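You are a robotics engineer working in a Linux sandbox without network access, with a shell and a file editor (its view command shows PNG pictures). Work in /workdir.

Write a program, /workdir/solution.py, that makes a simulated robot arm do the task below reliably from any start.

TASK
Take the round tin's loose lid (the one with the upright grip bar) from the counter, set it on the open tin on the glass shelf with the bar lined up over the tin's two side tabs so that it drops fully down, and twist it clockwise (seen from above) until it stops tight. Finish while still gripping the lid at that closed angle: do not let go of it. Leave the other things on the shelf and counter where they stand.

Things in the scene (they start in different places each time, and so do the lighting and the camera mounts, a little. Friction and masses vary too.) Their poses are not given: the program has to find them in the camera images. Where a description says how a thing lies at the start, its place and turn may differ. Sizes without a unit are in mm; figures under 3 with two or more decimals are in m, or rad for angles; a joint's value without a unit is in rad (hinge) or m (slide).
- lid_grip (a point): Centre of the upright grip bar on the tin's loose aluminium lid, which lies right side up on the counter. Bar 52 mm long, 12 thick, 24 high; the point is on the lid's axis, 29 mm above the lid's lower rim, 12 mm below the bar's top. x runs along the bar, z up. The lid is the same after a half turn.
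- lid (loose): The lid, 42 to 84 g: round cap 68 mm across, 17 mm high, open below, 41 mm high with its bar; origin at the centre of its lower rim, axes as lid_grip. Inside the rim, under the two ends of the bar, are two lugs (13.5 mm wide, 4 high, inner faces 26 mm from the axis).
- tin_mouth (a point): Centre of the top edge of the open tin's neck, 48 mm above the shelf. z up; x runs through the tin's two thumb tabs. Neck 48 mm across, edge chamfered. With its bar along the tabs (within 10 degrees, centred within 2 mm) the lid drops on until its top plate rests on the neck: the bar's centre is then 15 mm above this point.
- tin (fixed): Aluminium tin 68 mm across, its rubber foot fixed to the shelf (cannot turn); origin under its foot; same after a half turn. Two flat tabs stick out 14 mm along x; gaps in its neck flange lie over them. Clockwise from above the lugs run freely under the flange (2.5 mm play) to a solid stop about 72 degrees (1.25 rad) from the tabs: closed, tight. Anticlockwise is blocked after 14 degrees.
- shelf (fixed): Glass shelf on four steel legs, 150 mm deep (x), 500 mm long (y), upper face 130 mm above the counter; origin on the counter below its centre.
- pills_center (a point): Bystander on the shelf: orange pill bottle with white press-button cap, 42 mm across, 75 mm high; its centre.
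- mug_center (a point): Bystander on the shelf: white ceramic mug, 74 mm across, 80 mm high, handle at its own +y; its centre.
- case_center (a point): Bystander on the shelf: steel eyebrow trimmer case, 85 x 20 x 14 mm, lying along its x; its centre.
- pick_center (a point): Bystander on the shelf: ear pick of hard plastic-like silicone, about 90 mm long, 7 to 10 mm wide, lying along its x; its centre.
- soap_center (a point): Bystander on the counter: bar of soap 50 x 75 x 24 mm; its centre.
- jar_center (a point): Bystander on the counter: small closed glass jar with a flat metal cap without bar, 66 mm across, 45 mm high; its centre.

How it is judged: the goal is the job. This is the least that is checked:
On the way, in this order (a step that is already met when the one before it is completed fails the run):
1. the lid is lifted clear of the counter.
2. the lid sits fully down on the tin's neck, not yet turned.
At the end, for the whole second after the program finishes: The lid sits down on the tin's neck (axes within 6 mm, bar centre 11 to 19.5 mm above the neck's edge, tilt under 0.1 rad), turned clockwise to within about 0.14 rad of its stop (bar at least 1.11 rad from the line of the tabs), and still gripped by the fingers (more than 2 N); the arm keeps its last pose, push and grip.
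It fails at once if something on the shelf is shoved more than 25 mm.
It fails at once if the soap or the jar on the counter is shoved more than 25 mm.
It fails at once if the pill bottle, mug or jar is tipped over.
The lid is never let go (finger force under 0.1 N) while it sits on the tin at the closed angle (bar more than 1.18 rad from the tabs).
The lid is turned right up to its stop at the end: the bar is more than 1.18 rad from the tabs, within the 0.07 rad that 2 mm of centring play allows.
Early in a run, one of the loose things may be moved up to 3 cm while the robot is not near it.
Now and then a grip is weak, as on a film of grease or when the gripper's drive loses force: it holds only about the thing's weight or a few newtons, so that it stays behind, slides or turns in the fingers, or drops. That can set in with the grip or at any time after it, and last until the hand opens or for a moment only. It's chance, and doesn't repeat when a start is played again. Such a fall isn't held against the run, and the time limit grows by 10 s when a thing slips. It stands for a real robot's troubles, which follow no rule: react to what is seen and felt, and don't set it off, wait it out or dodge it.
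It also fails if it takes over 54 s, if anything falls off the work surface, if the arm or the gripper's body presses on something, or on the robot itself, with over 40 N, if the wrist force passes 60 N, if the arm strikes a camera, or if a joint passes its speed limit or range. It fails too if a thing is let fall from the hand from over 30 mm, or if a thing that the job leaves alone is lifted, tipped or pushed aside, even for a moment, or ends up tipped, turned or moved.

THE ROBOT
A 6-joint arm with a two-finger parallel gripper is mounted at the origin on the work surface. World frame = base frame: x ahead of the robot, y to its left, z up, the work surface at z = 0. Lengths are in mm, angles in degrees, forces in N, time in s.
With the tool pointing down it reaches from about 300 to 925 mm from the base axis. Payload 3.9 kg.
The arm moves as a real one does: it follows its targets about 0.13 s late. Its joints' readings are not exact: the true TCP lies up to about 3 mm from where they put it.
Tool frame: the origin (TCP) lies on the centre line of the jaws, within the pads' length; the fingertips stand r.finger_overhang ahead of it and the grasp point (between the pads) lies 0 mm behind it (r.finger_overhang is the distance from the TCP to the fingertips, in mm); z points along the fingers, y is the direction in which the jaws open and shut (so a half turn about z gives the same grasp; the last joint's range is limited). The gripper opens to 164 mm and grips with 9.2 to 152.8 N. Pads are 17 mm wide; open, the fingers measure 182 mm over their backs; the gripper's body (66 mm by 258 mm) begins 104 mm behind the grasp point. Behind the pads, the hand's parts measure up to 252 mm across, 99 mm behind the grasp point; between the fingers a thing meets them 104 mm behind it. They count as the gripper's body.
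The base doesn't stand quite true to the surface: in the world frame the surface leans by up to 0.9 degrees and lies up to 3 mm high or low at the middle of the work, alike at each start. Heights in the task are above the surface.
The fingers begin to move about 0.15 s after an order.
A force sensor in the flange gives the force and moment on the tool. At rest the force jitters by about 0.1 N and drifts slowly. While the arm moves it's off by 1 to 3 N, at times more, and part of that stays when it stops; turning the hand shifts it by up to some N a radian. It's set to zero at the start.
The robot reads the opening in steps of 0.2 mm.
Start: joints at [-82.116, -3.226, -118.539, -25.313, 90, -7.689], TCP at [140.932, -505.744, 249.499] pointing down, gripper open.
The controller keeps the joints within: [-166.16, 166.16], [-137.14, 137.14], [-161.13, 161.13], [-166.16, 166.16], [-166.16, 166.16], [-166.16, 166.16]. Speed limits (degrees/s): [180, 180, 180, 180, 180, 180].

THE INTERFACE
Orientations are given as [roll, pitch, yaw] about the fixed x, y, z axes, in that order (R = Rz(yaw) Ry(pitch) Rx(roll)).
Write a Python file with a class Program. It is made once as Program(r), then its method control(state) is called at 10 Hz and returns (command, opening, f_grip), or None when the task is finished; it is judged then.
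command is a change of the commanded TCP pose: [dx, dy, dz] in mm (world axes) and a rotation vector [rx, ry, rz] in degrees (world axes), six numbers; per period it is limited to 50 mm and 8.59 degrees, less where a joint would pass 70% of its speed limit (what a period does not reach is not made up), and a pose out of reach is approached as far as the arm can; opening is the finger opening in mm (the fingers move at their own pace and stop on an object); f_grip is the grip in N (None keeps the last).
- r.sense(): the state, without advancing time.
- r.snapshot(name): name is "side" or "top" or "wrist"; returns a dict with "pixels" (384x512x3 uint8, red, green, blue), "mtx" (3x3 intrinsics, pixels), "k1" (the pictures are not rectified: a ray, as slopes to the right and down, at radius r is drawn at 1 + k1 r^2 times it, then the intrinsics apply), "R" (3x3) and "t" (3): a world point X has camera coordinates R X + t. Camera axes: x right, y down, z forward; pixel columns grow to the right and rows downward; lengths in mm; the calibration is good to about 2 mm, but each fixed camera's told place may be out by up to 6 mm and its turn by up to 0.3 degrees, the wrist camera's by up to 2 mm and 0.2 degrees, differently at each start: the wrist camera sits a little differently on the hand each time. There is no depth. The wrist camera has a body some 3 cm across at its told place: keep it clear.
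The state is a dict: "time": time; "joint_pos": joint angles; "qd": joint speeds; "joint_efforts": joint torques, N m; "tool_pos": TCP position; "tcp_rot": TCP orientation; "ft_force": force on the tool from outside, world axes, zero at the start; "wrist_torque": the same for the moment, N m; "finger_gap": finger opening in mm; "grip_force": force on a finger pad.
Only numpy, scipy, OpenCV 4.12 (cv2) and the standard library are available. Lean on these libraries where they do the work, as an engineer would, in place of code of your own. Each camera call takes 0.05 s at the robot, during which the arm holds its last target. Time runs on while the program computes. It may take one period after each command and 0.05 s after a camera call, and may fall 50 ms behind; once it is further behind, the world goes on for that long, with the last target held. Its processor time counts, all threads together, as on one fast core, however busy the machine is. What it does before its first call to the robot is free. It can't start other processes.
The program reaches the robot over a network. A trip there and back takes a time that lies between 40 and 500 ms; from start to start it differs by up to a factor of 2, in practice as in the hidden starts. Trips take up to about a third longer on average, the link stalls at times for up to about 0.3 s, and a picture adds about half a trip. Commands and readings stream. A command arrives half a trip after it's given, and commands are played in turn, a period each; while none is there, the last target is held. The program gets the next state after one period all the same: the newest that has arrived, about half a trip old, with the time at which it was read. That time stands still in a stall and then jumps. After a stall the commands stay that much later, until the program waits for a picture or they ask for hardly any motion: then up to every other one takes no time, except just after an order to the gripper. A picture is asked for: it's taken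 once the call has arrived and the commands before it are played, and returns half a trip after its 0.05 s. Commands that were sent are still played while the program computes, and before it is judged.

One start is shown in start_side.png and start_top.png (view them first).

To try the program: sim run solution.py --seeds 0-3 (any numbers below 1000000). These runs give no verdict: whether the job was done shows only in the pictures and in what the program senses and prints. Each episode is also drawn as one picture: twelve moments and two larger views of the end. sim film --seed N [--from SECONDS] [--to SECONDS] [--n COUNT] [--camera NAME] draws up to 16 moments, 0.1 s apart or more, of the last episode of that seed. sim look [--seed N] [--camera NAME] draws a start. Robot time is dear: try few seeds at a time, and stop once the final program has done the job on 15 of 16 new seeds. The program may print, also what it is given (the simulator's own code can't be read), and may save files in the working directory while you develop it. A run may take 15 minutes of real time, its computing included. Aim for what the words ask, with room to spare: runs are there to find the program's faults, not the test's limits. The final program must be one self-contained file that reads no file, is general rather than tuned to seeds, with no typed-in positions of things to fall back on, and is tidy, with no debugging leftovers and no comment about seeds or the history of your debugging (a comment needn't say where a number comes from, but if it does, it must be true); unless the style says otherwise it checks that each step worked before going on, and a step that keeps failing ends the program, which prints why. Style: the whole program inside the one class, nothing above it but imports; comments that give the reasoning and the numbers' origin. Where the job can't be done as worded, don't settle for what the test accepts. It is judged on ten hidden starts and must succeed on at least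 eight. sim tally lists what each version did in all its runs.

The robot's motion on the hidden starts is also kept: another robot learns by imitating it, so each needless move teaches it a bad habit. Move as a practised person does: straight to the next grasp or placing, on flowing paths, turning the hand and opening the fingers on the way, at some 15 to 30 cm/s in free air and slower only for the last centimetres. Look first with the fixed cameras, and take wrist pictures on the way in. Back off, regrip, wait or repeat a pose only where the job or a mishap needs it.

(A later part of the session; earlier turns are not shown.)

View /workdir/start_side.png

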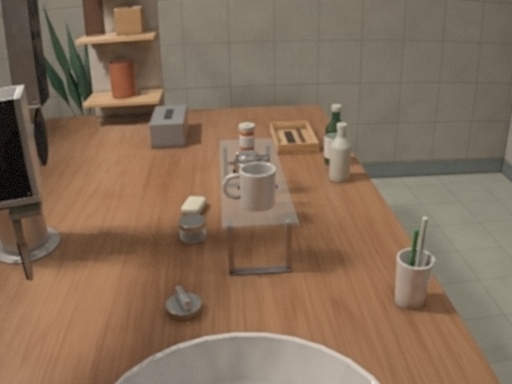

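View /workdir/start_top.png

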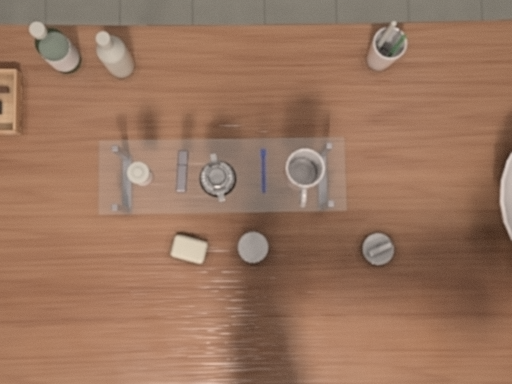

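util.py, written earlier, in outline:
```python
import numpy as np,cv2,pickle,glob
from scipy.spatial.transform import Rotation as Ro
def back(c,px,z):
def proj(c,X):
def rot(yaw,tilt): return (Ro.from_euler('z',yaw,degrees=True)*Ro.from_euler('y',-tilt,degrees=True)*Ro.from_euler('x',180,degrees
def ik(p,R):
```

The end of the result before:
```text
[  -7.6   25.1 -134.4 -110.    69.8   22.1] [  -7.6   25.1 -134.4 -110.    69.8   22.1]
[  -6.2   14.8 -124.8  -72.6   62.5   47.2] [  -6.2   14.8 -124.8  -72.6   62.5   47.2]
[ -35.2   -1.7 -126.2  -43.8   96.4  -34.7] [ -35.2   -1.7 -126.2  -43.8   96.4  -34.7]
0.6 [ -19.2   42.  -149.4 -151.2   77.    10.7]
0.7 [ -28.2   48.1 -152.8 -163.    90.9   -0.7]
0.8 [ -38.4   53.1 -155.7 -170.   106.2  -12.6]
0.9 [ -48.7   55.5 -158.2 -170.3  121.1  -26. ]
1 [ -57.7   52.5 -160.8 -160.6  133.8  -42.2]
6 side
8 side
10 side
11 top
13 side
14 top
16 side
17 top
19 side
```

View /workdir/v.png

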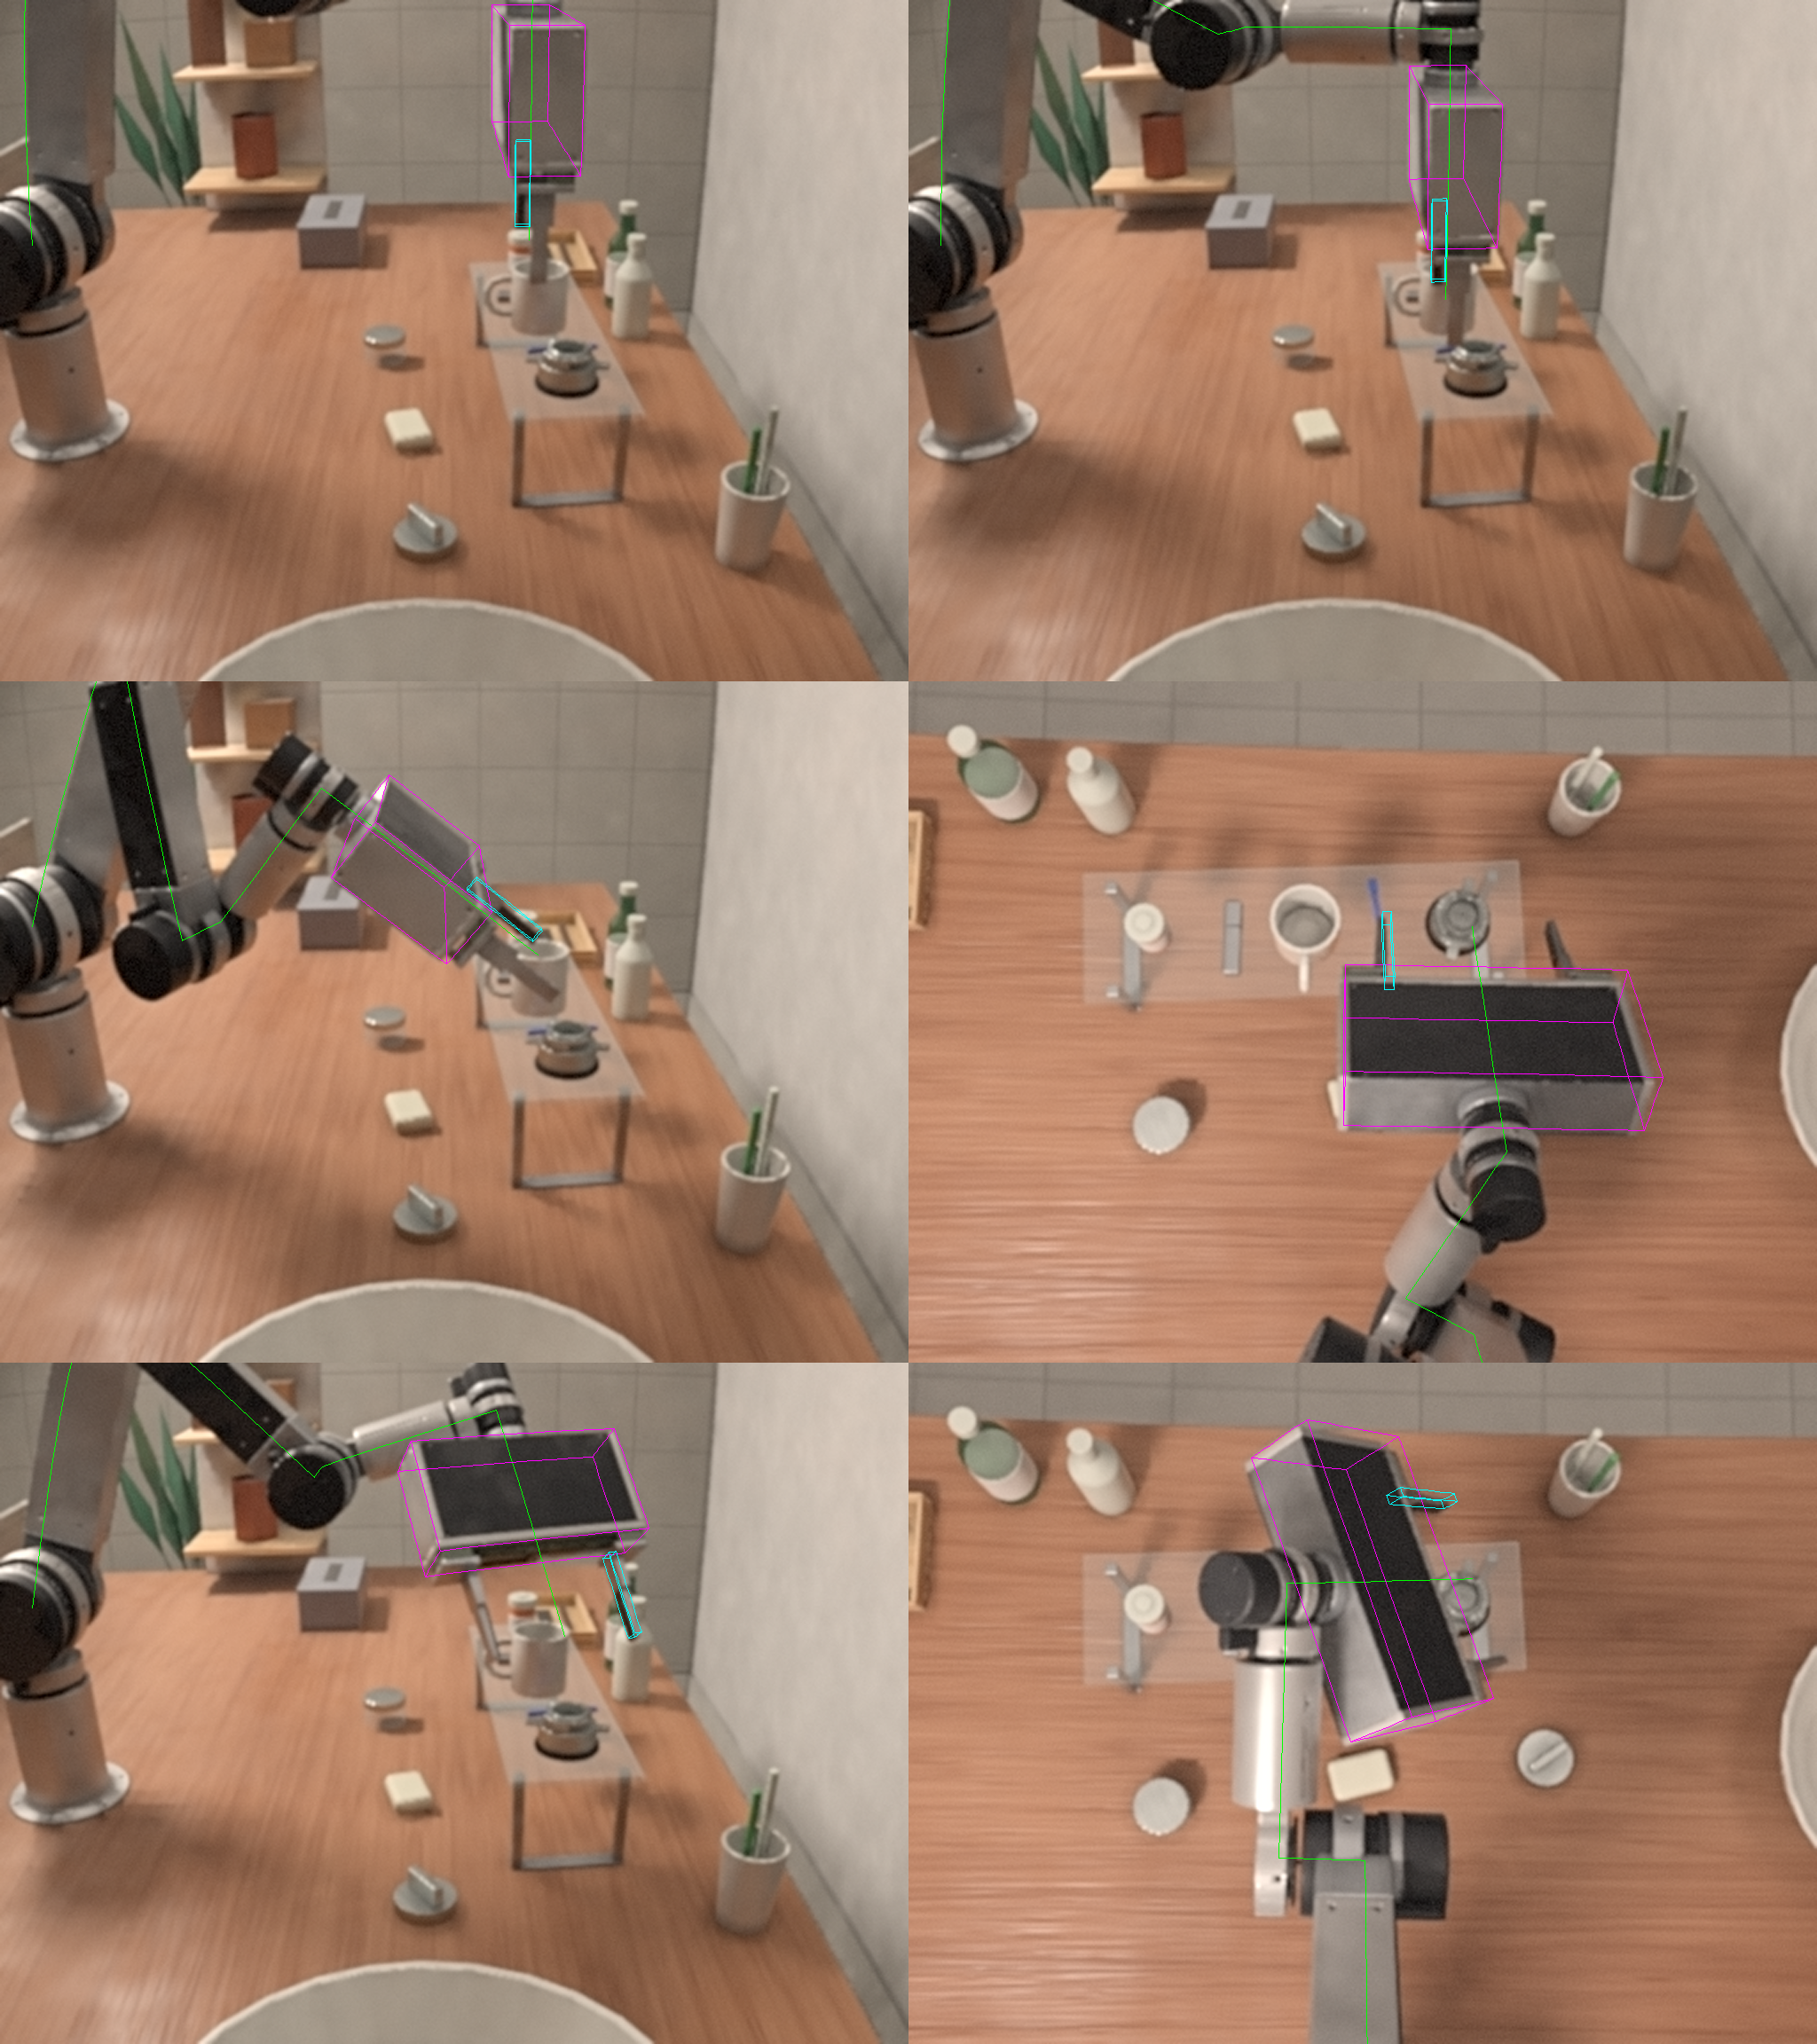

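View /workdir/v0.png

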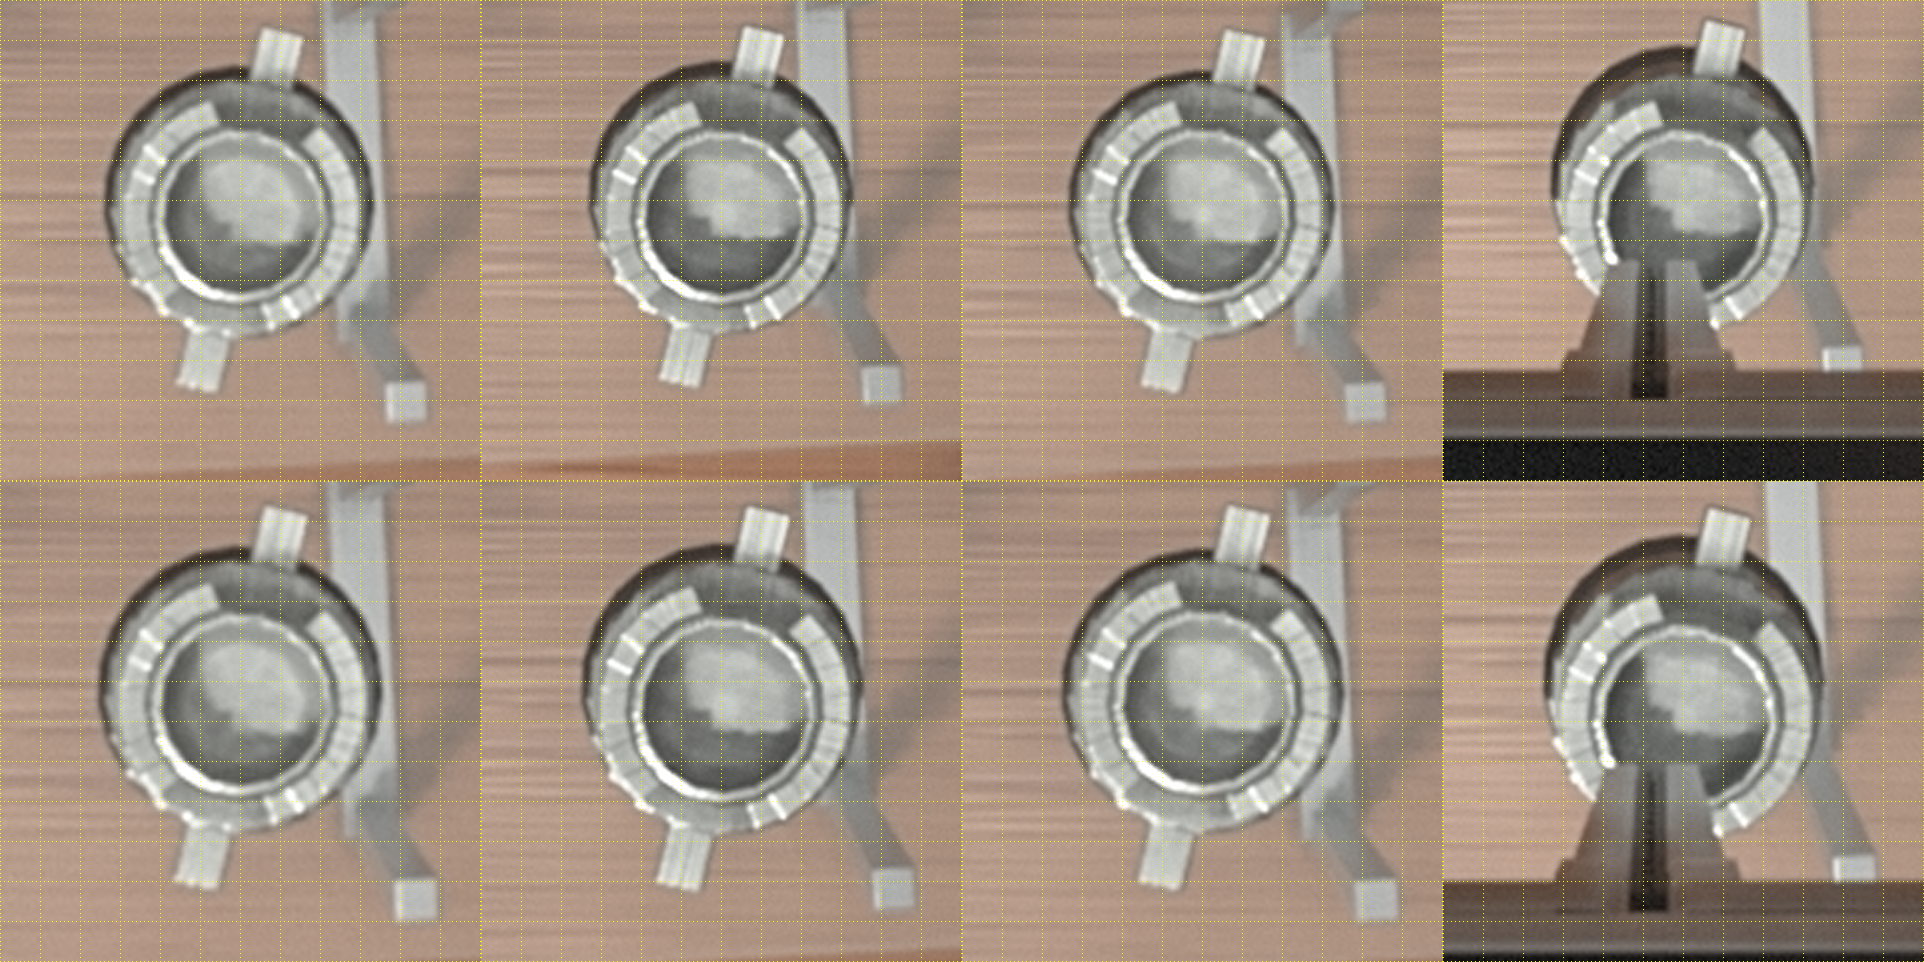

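```bash
cd /workdir; (for s in $(seq 40 99); do f=$(sim look --seed $s --camera top | tail -1| awk '{print $2}'); mv $f looks/top_$s.png; done); python3 - <<'E'
import cv2,numpy as np
c=[]
for s in (2,4,6,14,15,18,23,27,35,38):
    i=cv2.imread(f'looks/top_{s}.png').astype('f4')[70:310,60:480]; b=cv2.GaussianBlur(i,(0,0),.8)+5
    C=np.log(b[...,0]+b[...,1])-np.log(2*b[...,2]); m=np.median(C);print(s,m)
    c.append(np.hstack([i,np.dstack([np.clip((C-m+.1)*350,0,255)]*3)]))
cv2.imwrite('v.png',np.vstack([np.hstack(c[i:i+2]) for i in range(0,10,2)]).astype('u1'))
c=[]
for s in range(40,100):
    i=cv2.imread(f'looks/top_{s}.png')[80:310,70:470].copy(); cv2.putText(i,str(s),(5,20),0,.7,(0,255,255),2); c.append(i)
for k in range(2):
    cv2.imwrite(f'v{k}.png',np.vstack([np.hstack(c[30*k+5*r:30*k+5*r+5]) for r in range(6)]))
E
```

View /workdir/v.png

View /workdir/v0.png

View /workdir/v1.png

```text
2 -0.46993232
4 -0.4331503
6 -0.47965646
14 -0.40567398
15 -0.39412236
18 -0.42939425
23 -0.41753054
27 -0.4433012
35 -0.42742062
38 -0.48582435
```

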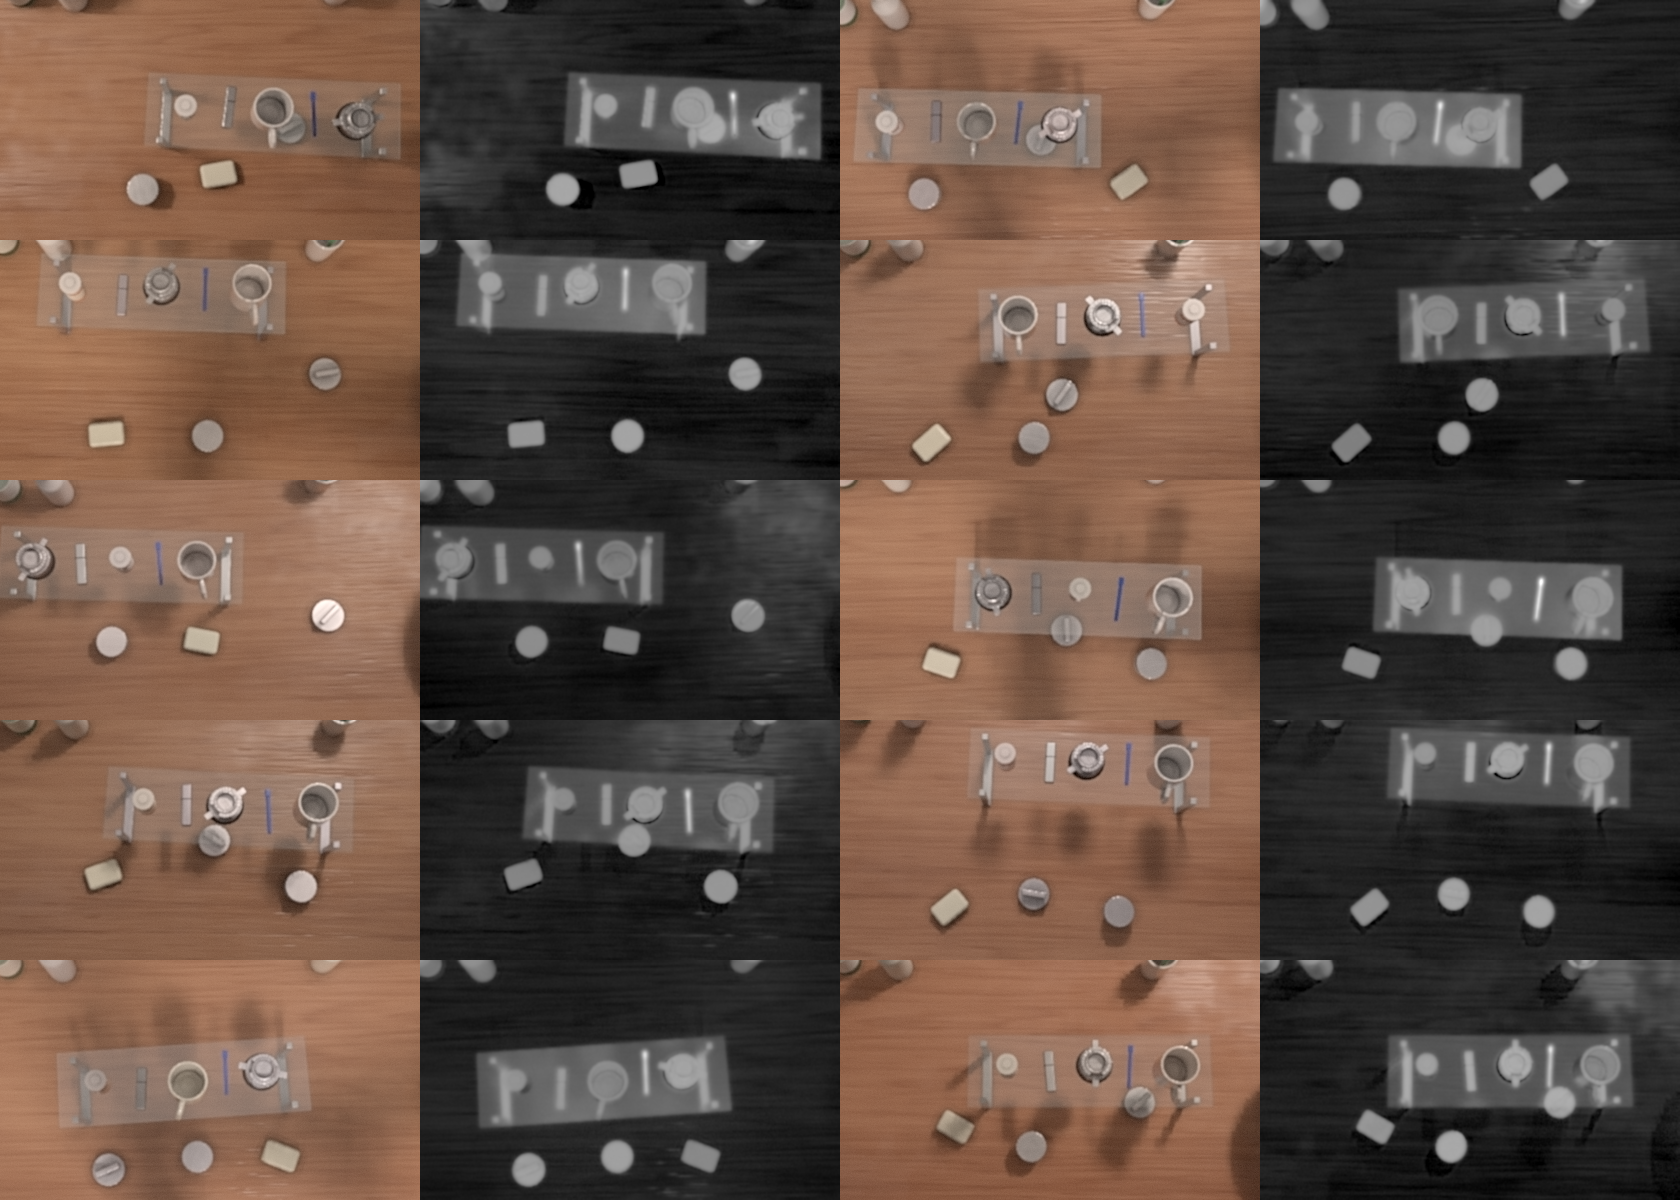

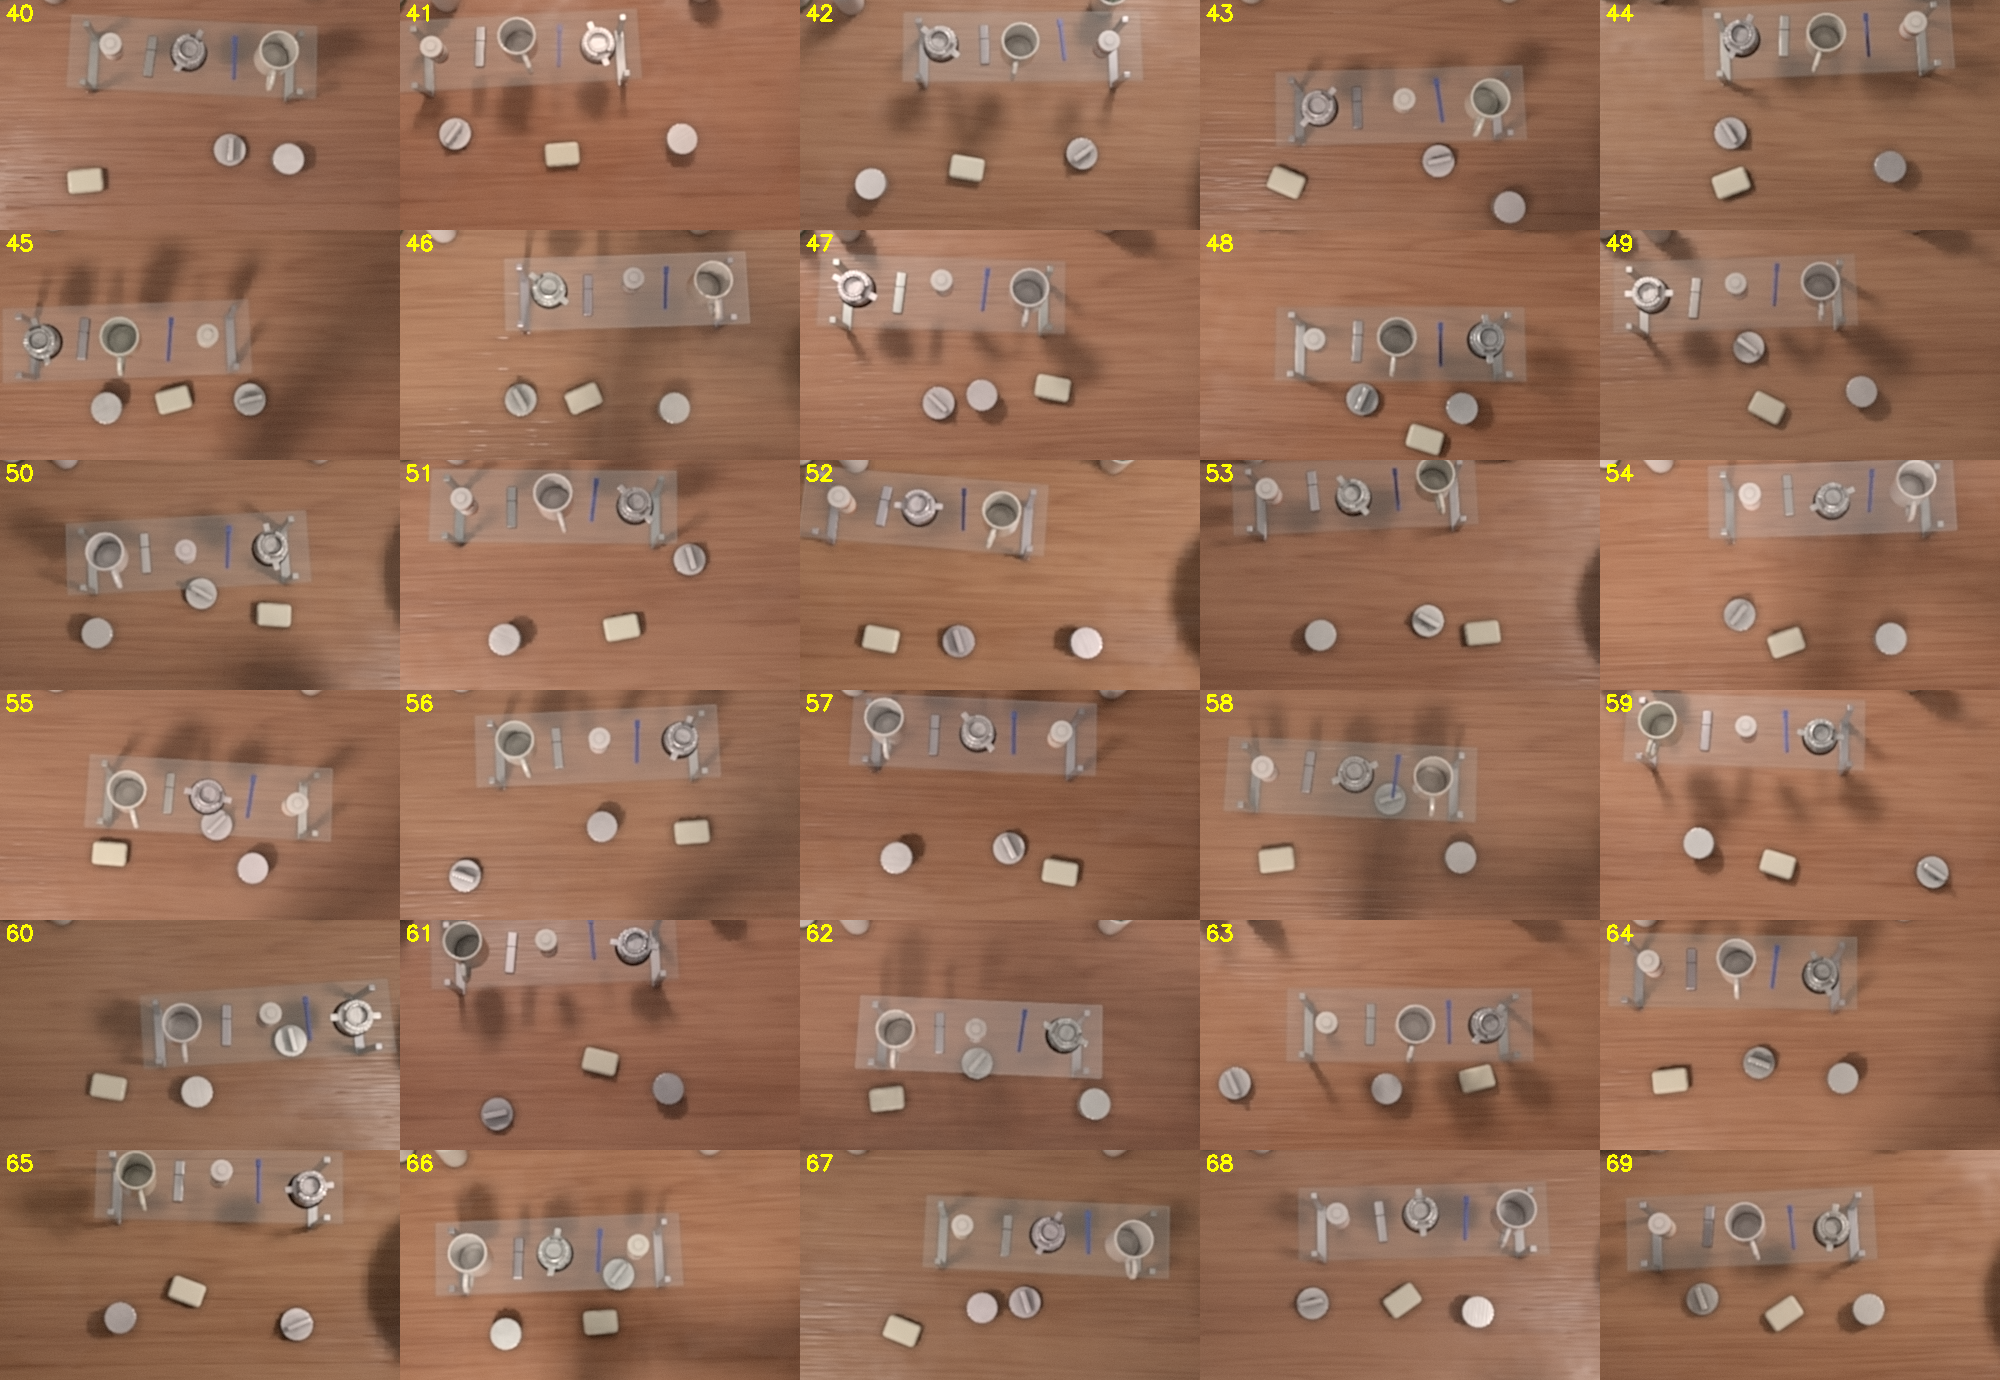

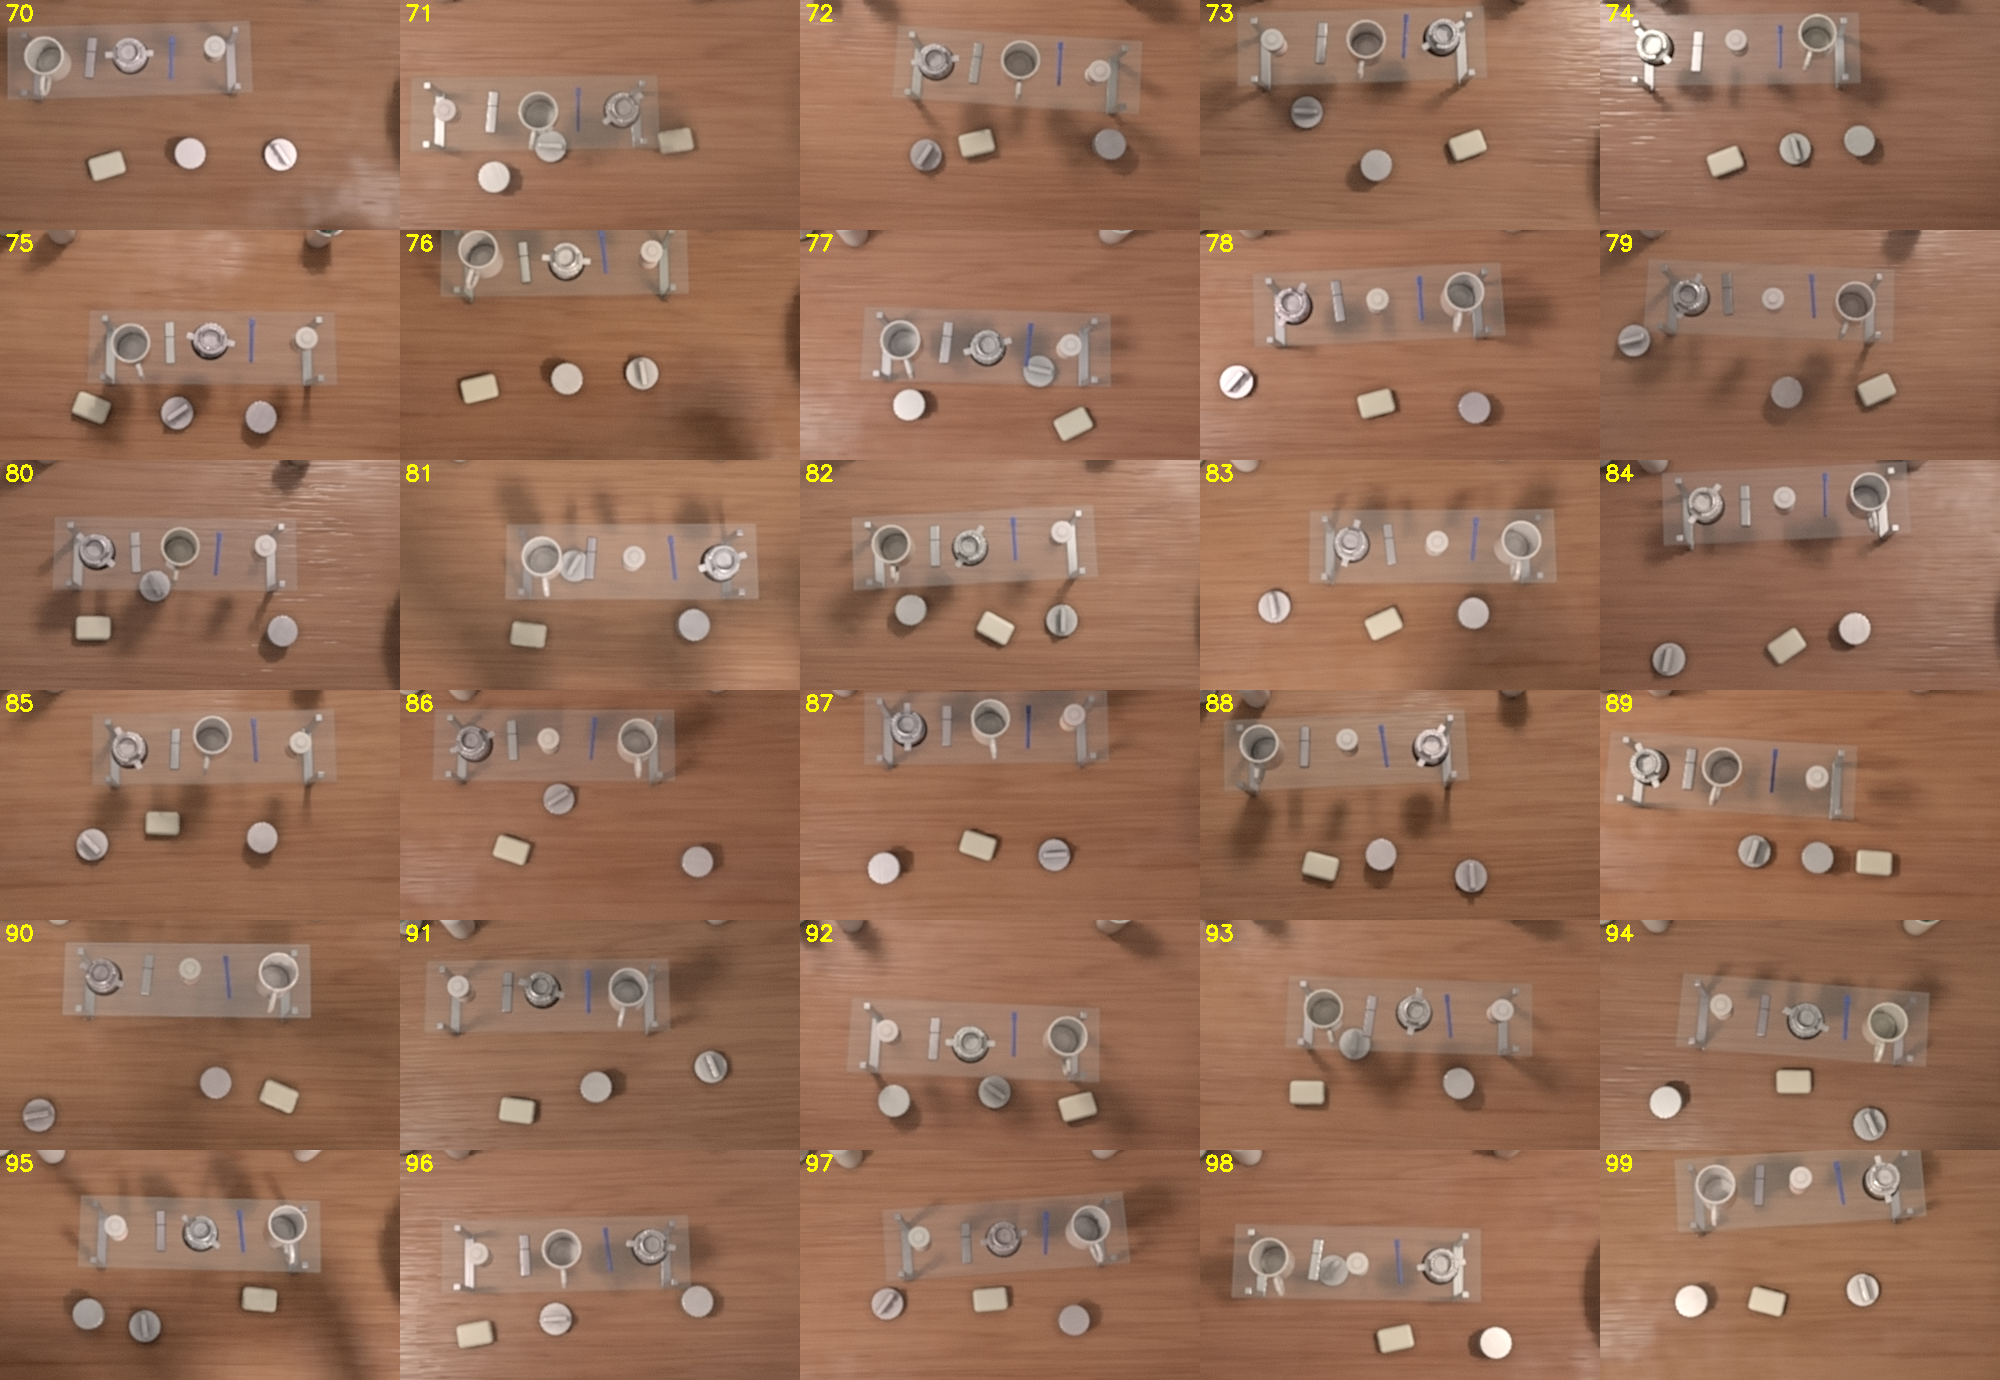

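```bash
cd /workdir; cat > reach.py <<'E'
from util import *
import warnings; warnings.simplefilter('ignore')
def sd(P,p,R,lo,hi):
    q=(P-p)@R; d=np.maximum(np.array(lo)-q,q-np.array(hi)); return np.linalg.norm(np.maximum(d,0),axis=-1)+np.minimum(d.max(-1),0)
def hand(P,p,R): return np.minimum.reduce([sd(P,p,R,(-33,-129,-240),(33,129,-104)),sd(P,p,R,(-26,-52,-104),(26,52,-97)),sd(P,p,R,(-12,-22,-100),(12,22,-30))])
ys=np.arange(-250,251,12.); D=np.arange(0,130,2.)
for p in ([520,0,31.],[520,120,31.],[490,0,31.]):
  p=np.array(p)
  for low in (50,28):
    best=[]
    for th in range(20,80,2):
      for be in range(-50,51,5):
        for ro in range(-30,31,10):
            R=rot(0,th)@Ro.from_euler('XZ',[be,ro],degrees=True).as_matrix()
            q,J=ik(p,R)
            if not(q[3]>-161 and q[2]>-157 and J['w4'][2]>65 and 15<q[4]<160): continue
            C=p+np.array([[a,b,c] for a in(-33,33) for b in (-129,129) for c in(-104,-240)])@R.T
            if C[:,2].min()<low: continue
            if hand(np.linspace(J['w4'],J['el'],12),p,R).min()<45: continue
            P=np.stack(np.broadcast_arrays(p[0]-D[:,None,None],ys[None,:,None],np.array([124,130.])),-1)
            c=hand(P,p,R).min((1,2)); k=np.argmax(c<4) if (c<4).any() else len(D)
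            best.append((D[k-1] if k else -1,th,be,ro,q.round().tolist()))
    best.sort(reverse=True); print(p,low,*best[:2],[b for b in best if b[2]==0 and b[3]==0][0],sep='\n  ')
E
python3 reach.py
```

```text
[520.   0.  31.]
  50
  (np.float64(26.0), 36, 15, 10, [-23.0, 70.0, -152.0, -160.0, 118.0, -11.0])
  (np.float64(26.0), 34, 10, 10, [-19.0, 68.0, -153.0, -160.0, 110.0, -7.0])
  (np.float64(26.0), 32, 0, 0, [-11.0, 66.0, -152.0, -160.0, 96.0, -9.0])
[520.   0.  31.]
  28
  (np.float64(32.0), 42, 25, 0, [-31.0, 74.0, -151.0, -160.0, 132.0, -31.0])
  (np.float64(30.0), 40, 25, 10, [-31.0, 71.0, -152.0, -155.0, 131.0, -21.0])
  (np.float64(26.0), 32, 0, 0, [-11.0, 66.0, -152.0, -160.0, 96.0, -9.0])
[520. 120.  31.]
  50
  (np.float64(32.0), 38, -10, -10, [16.0, 69.0, -146.0, -159.0, 70.0, 3.0])
  (np.float64(30.0), 38, -15, -10, [19.0, 67.0, -145.0, -154.0, 64.0, 7.0])
  (np.float64(28.0), 34, 0, 0, [8.0, 67.0, -149.0, -159.0, 86.0, 7.0])
[520. 120.  31.]
  28
  (np.float64(92.0), 62, -45, 20, [36.0, 74.0, -132.0, -132.0, 20.0, 73.0])
  (np.float64(78.0), 60, -45, 20, [35.0, 72.0, -133.0, -129.0, 21.0, 73.0])
  (np.float64(28.0), 34, 0, 0, [8.0, 67.0, -149.0, -159.0, 86.0, 7.0])
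[490.   0.  31.]
  50
  (np.float64(18.0), 28, 0, 0, [-12.0, 65.0, -157.0, -159.0, 95.0, -10.0])
  (np.float64(16.0), 30, -20, -10, [5.0, 67.0, -153.0, -158.0, 68.0, -5.0])
  (np.float64(18.0), 28, 0, 0, [-12.0, 65.0, -157.0, -159.0, 95.0, -10.0])
[490.   0.  31.]
  28
  (np.float64(22.0), 52, 35, -10, [-41.0, 83.0, -154.0, -160.0, 149.0, -62.0])
  (np.float64(20.0), 36, -30, 0, [12.0, 73.0, -148.0, -161.0, 53.0, 13.0])
  (np.float64(18.0), 28, 0, 0, [-12.0, 65.0, -157.0, -159.0, 95.0, -10.0])
```

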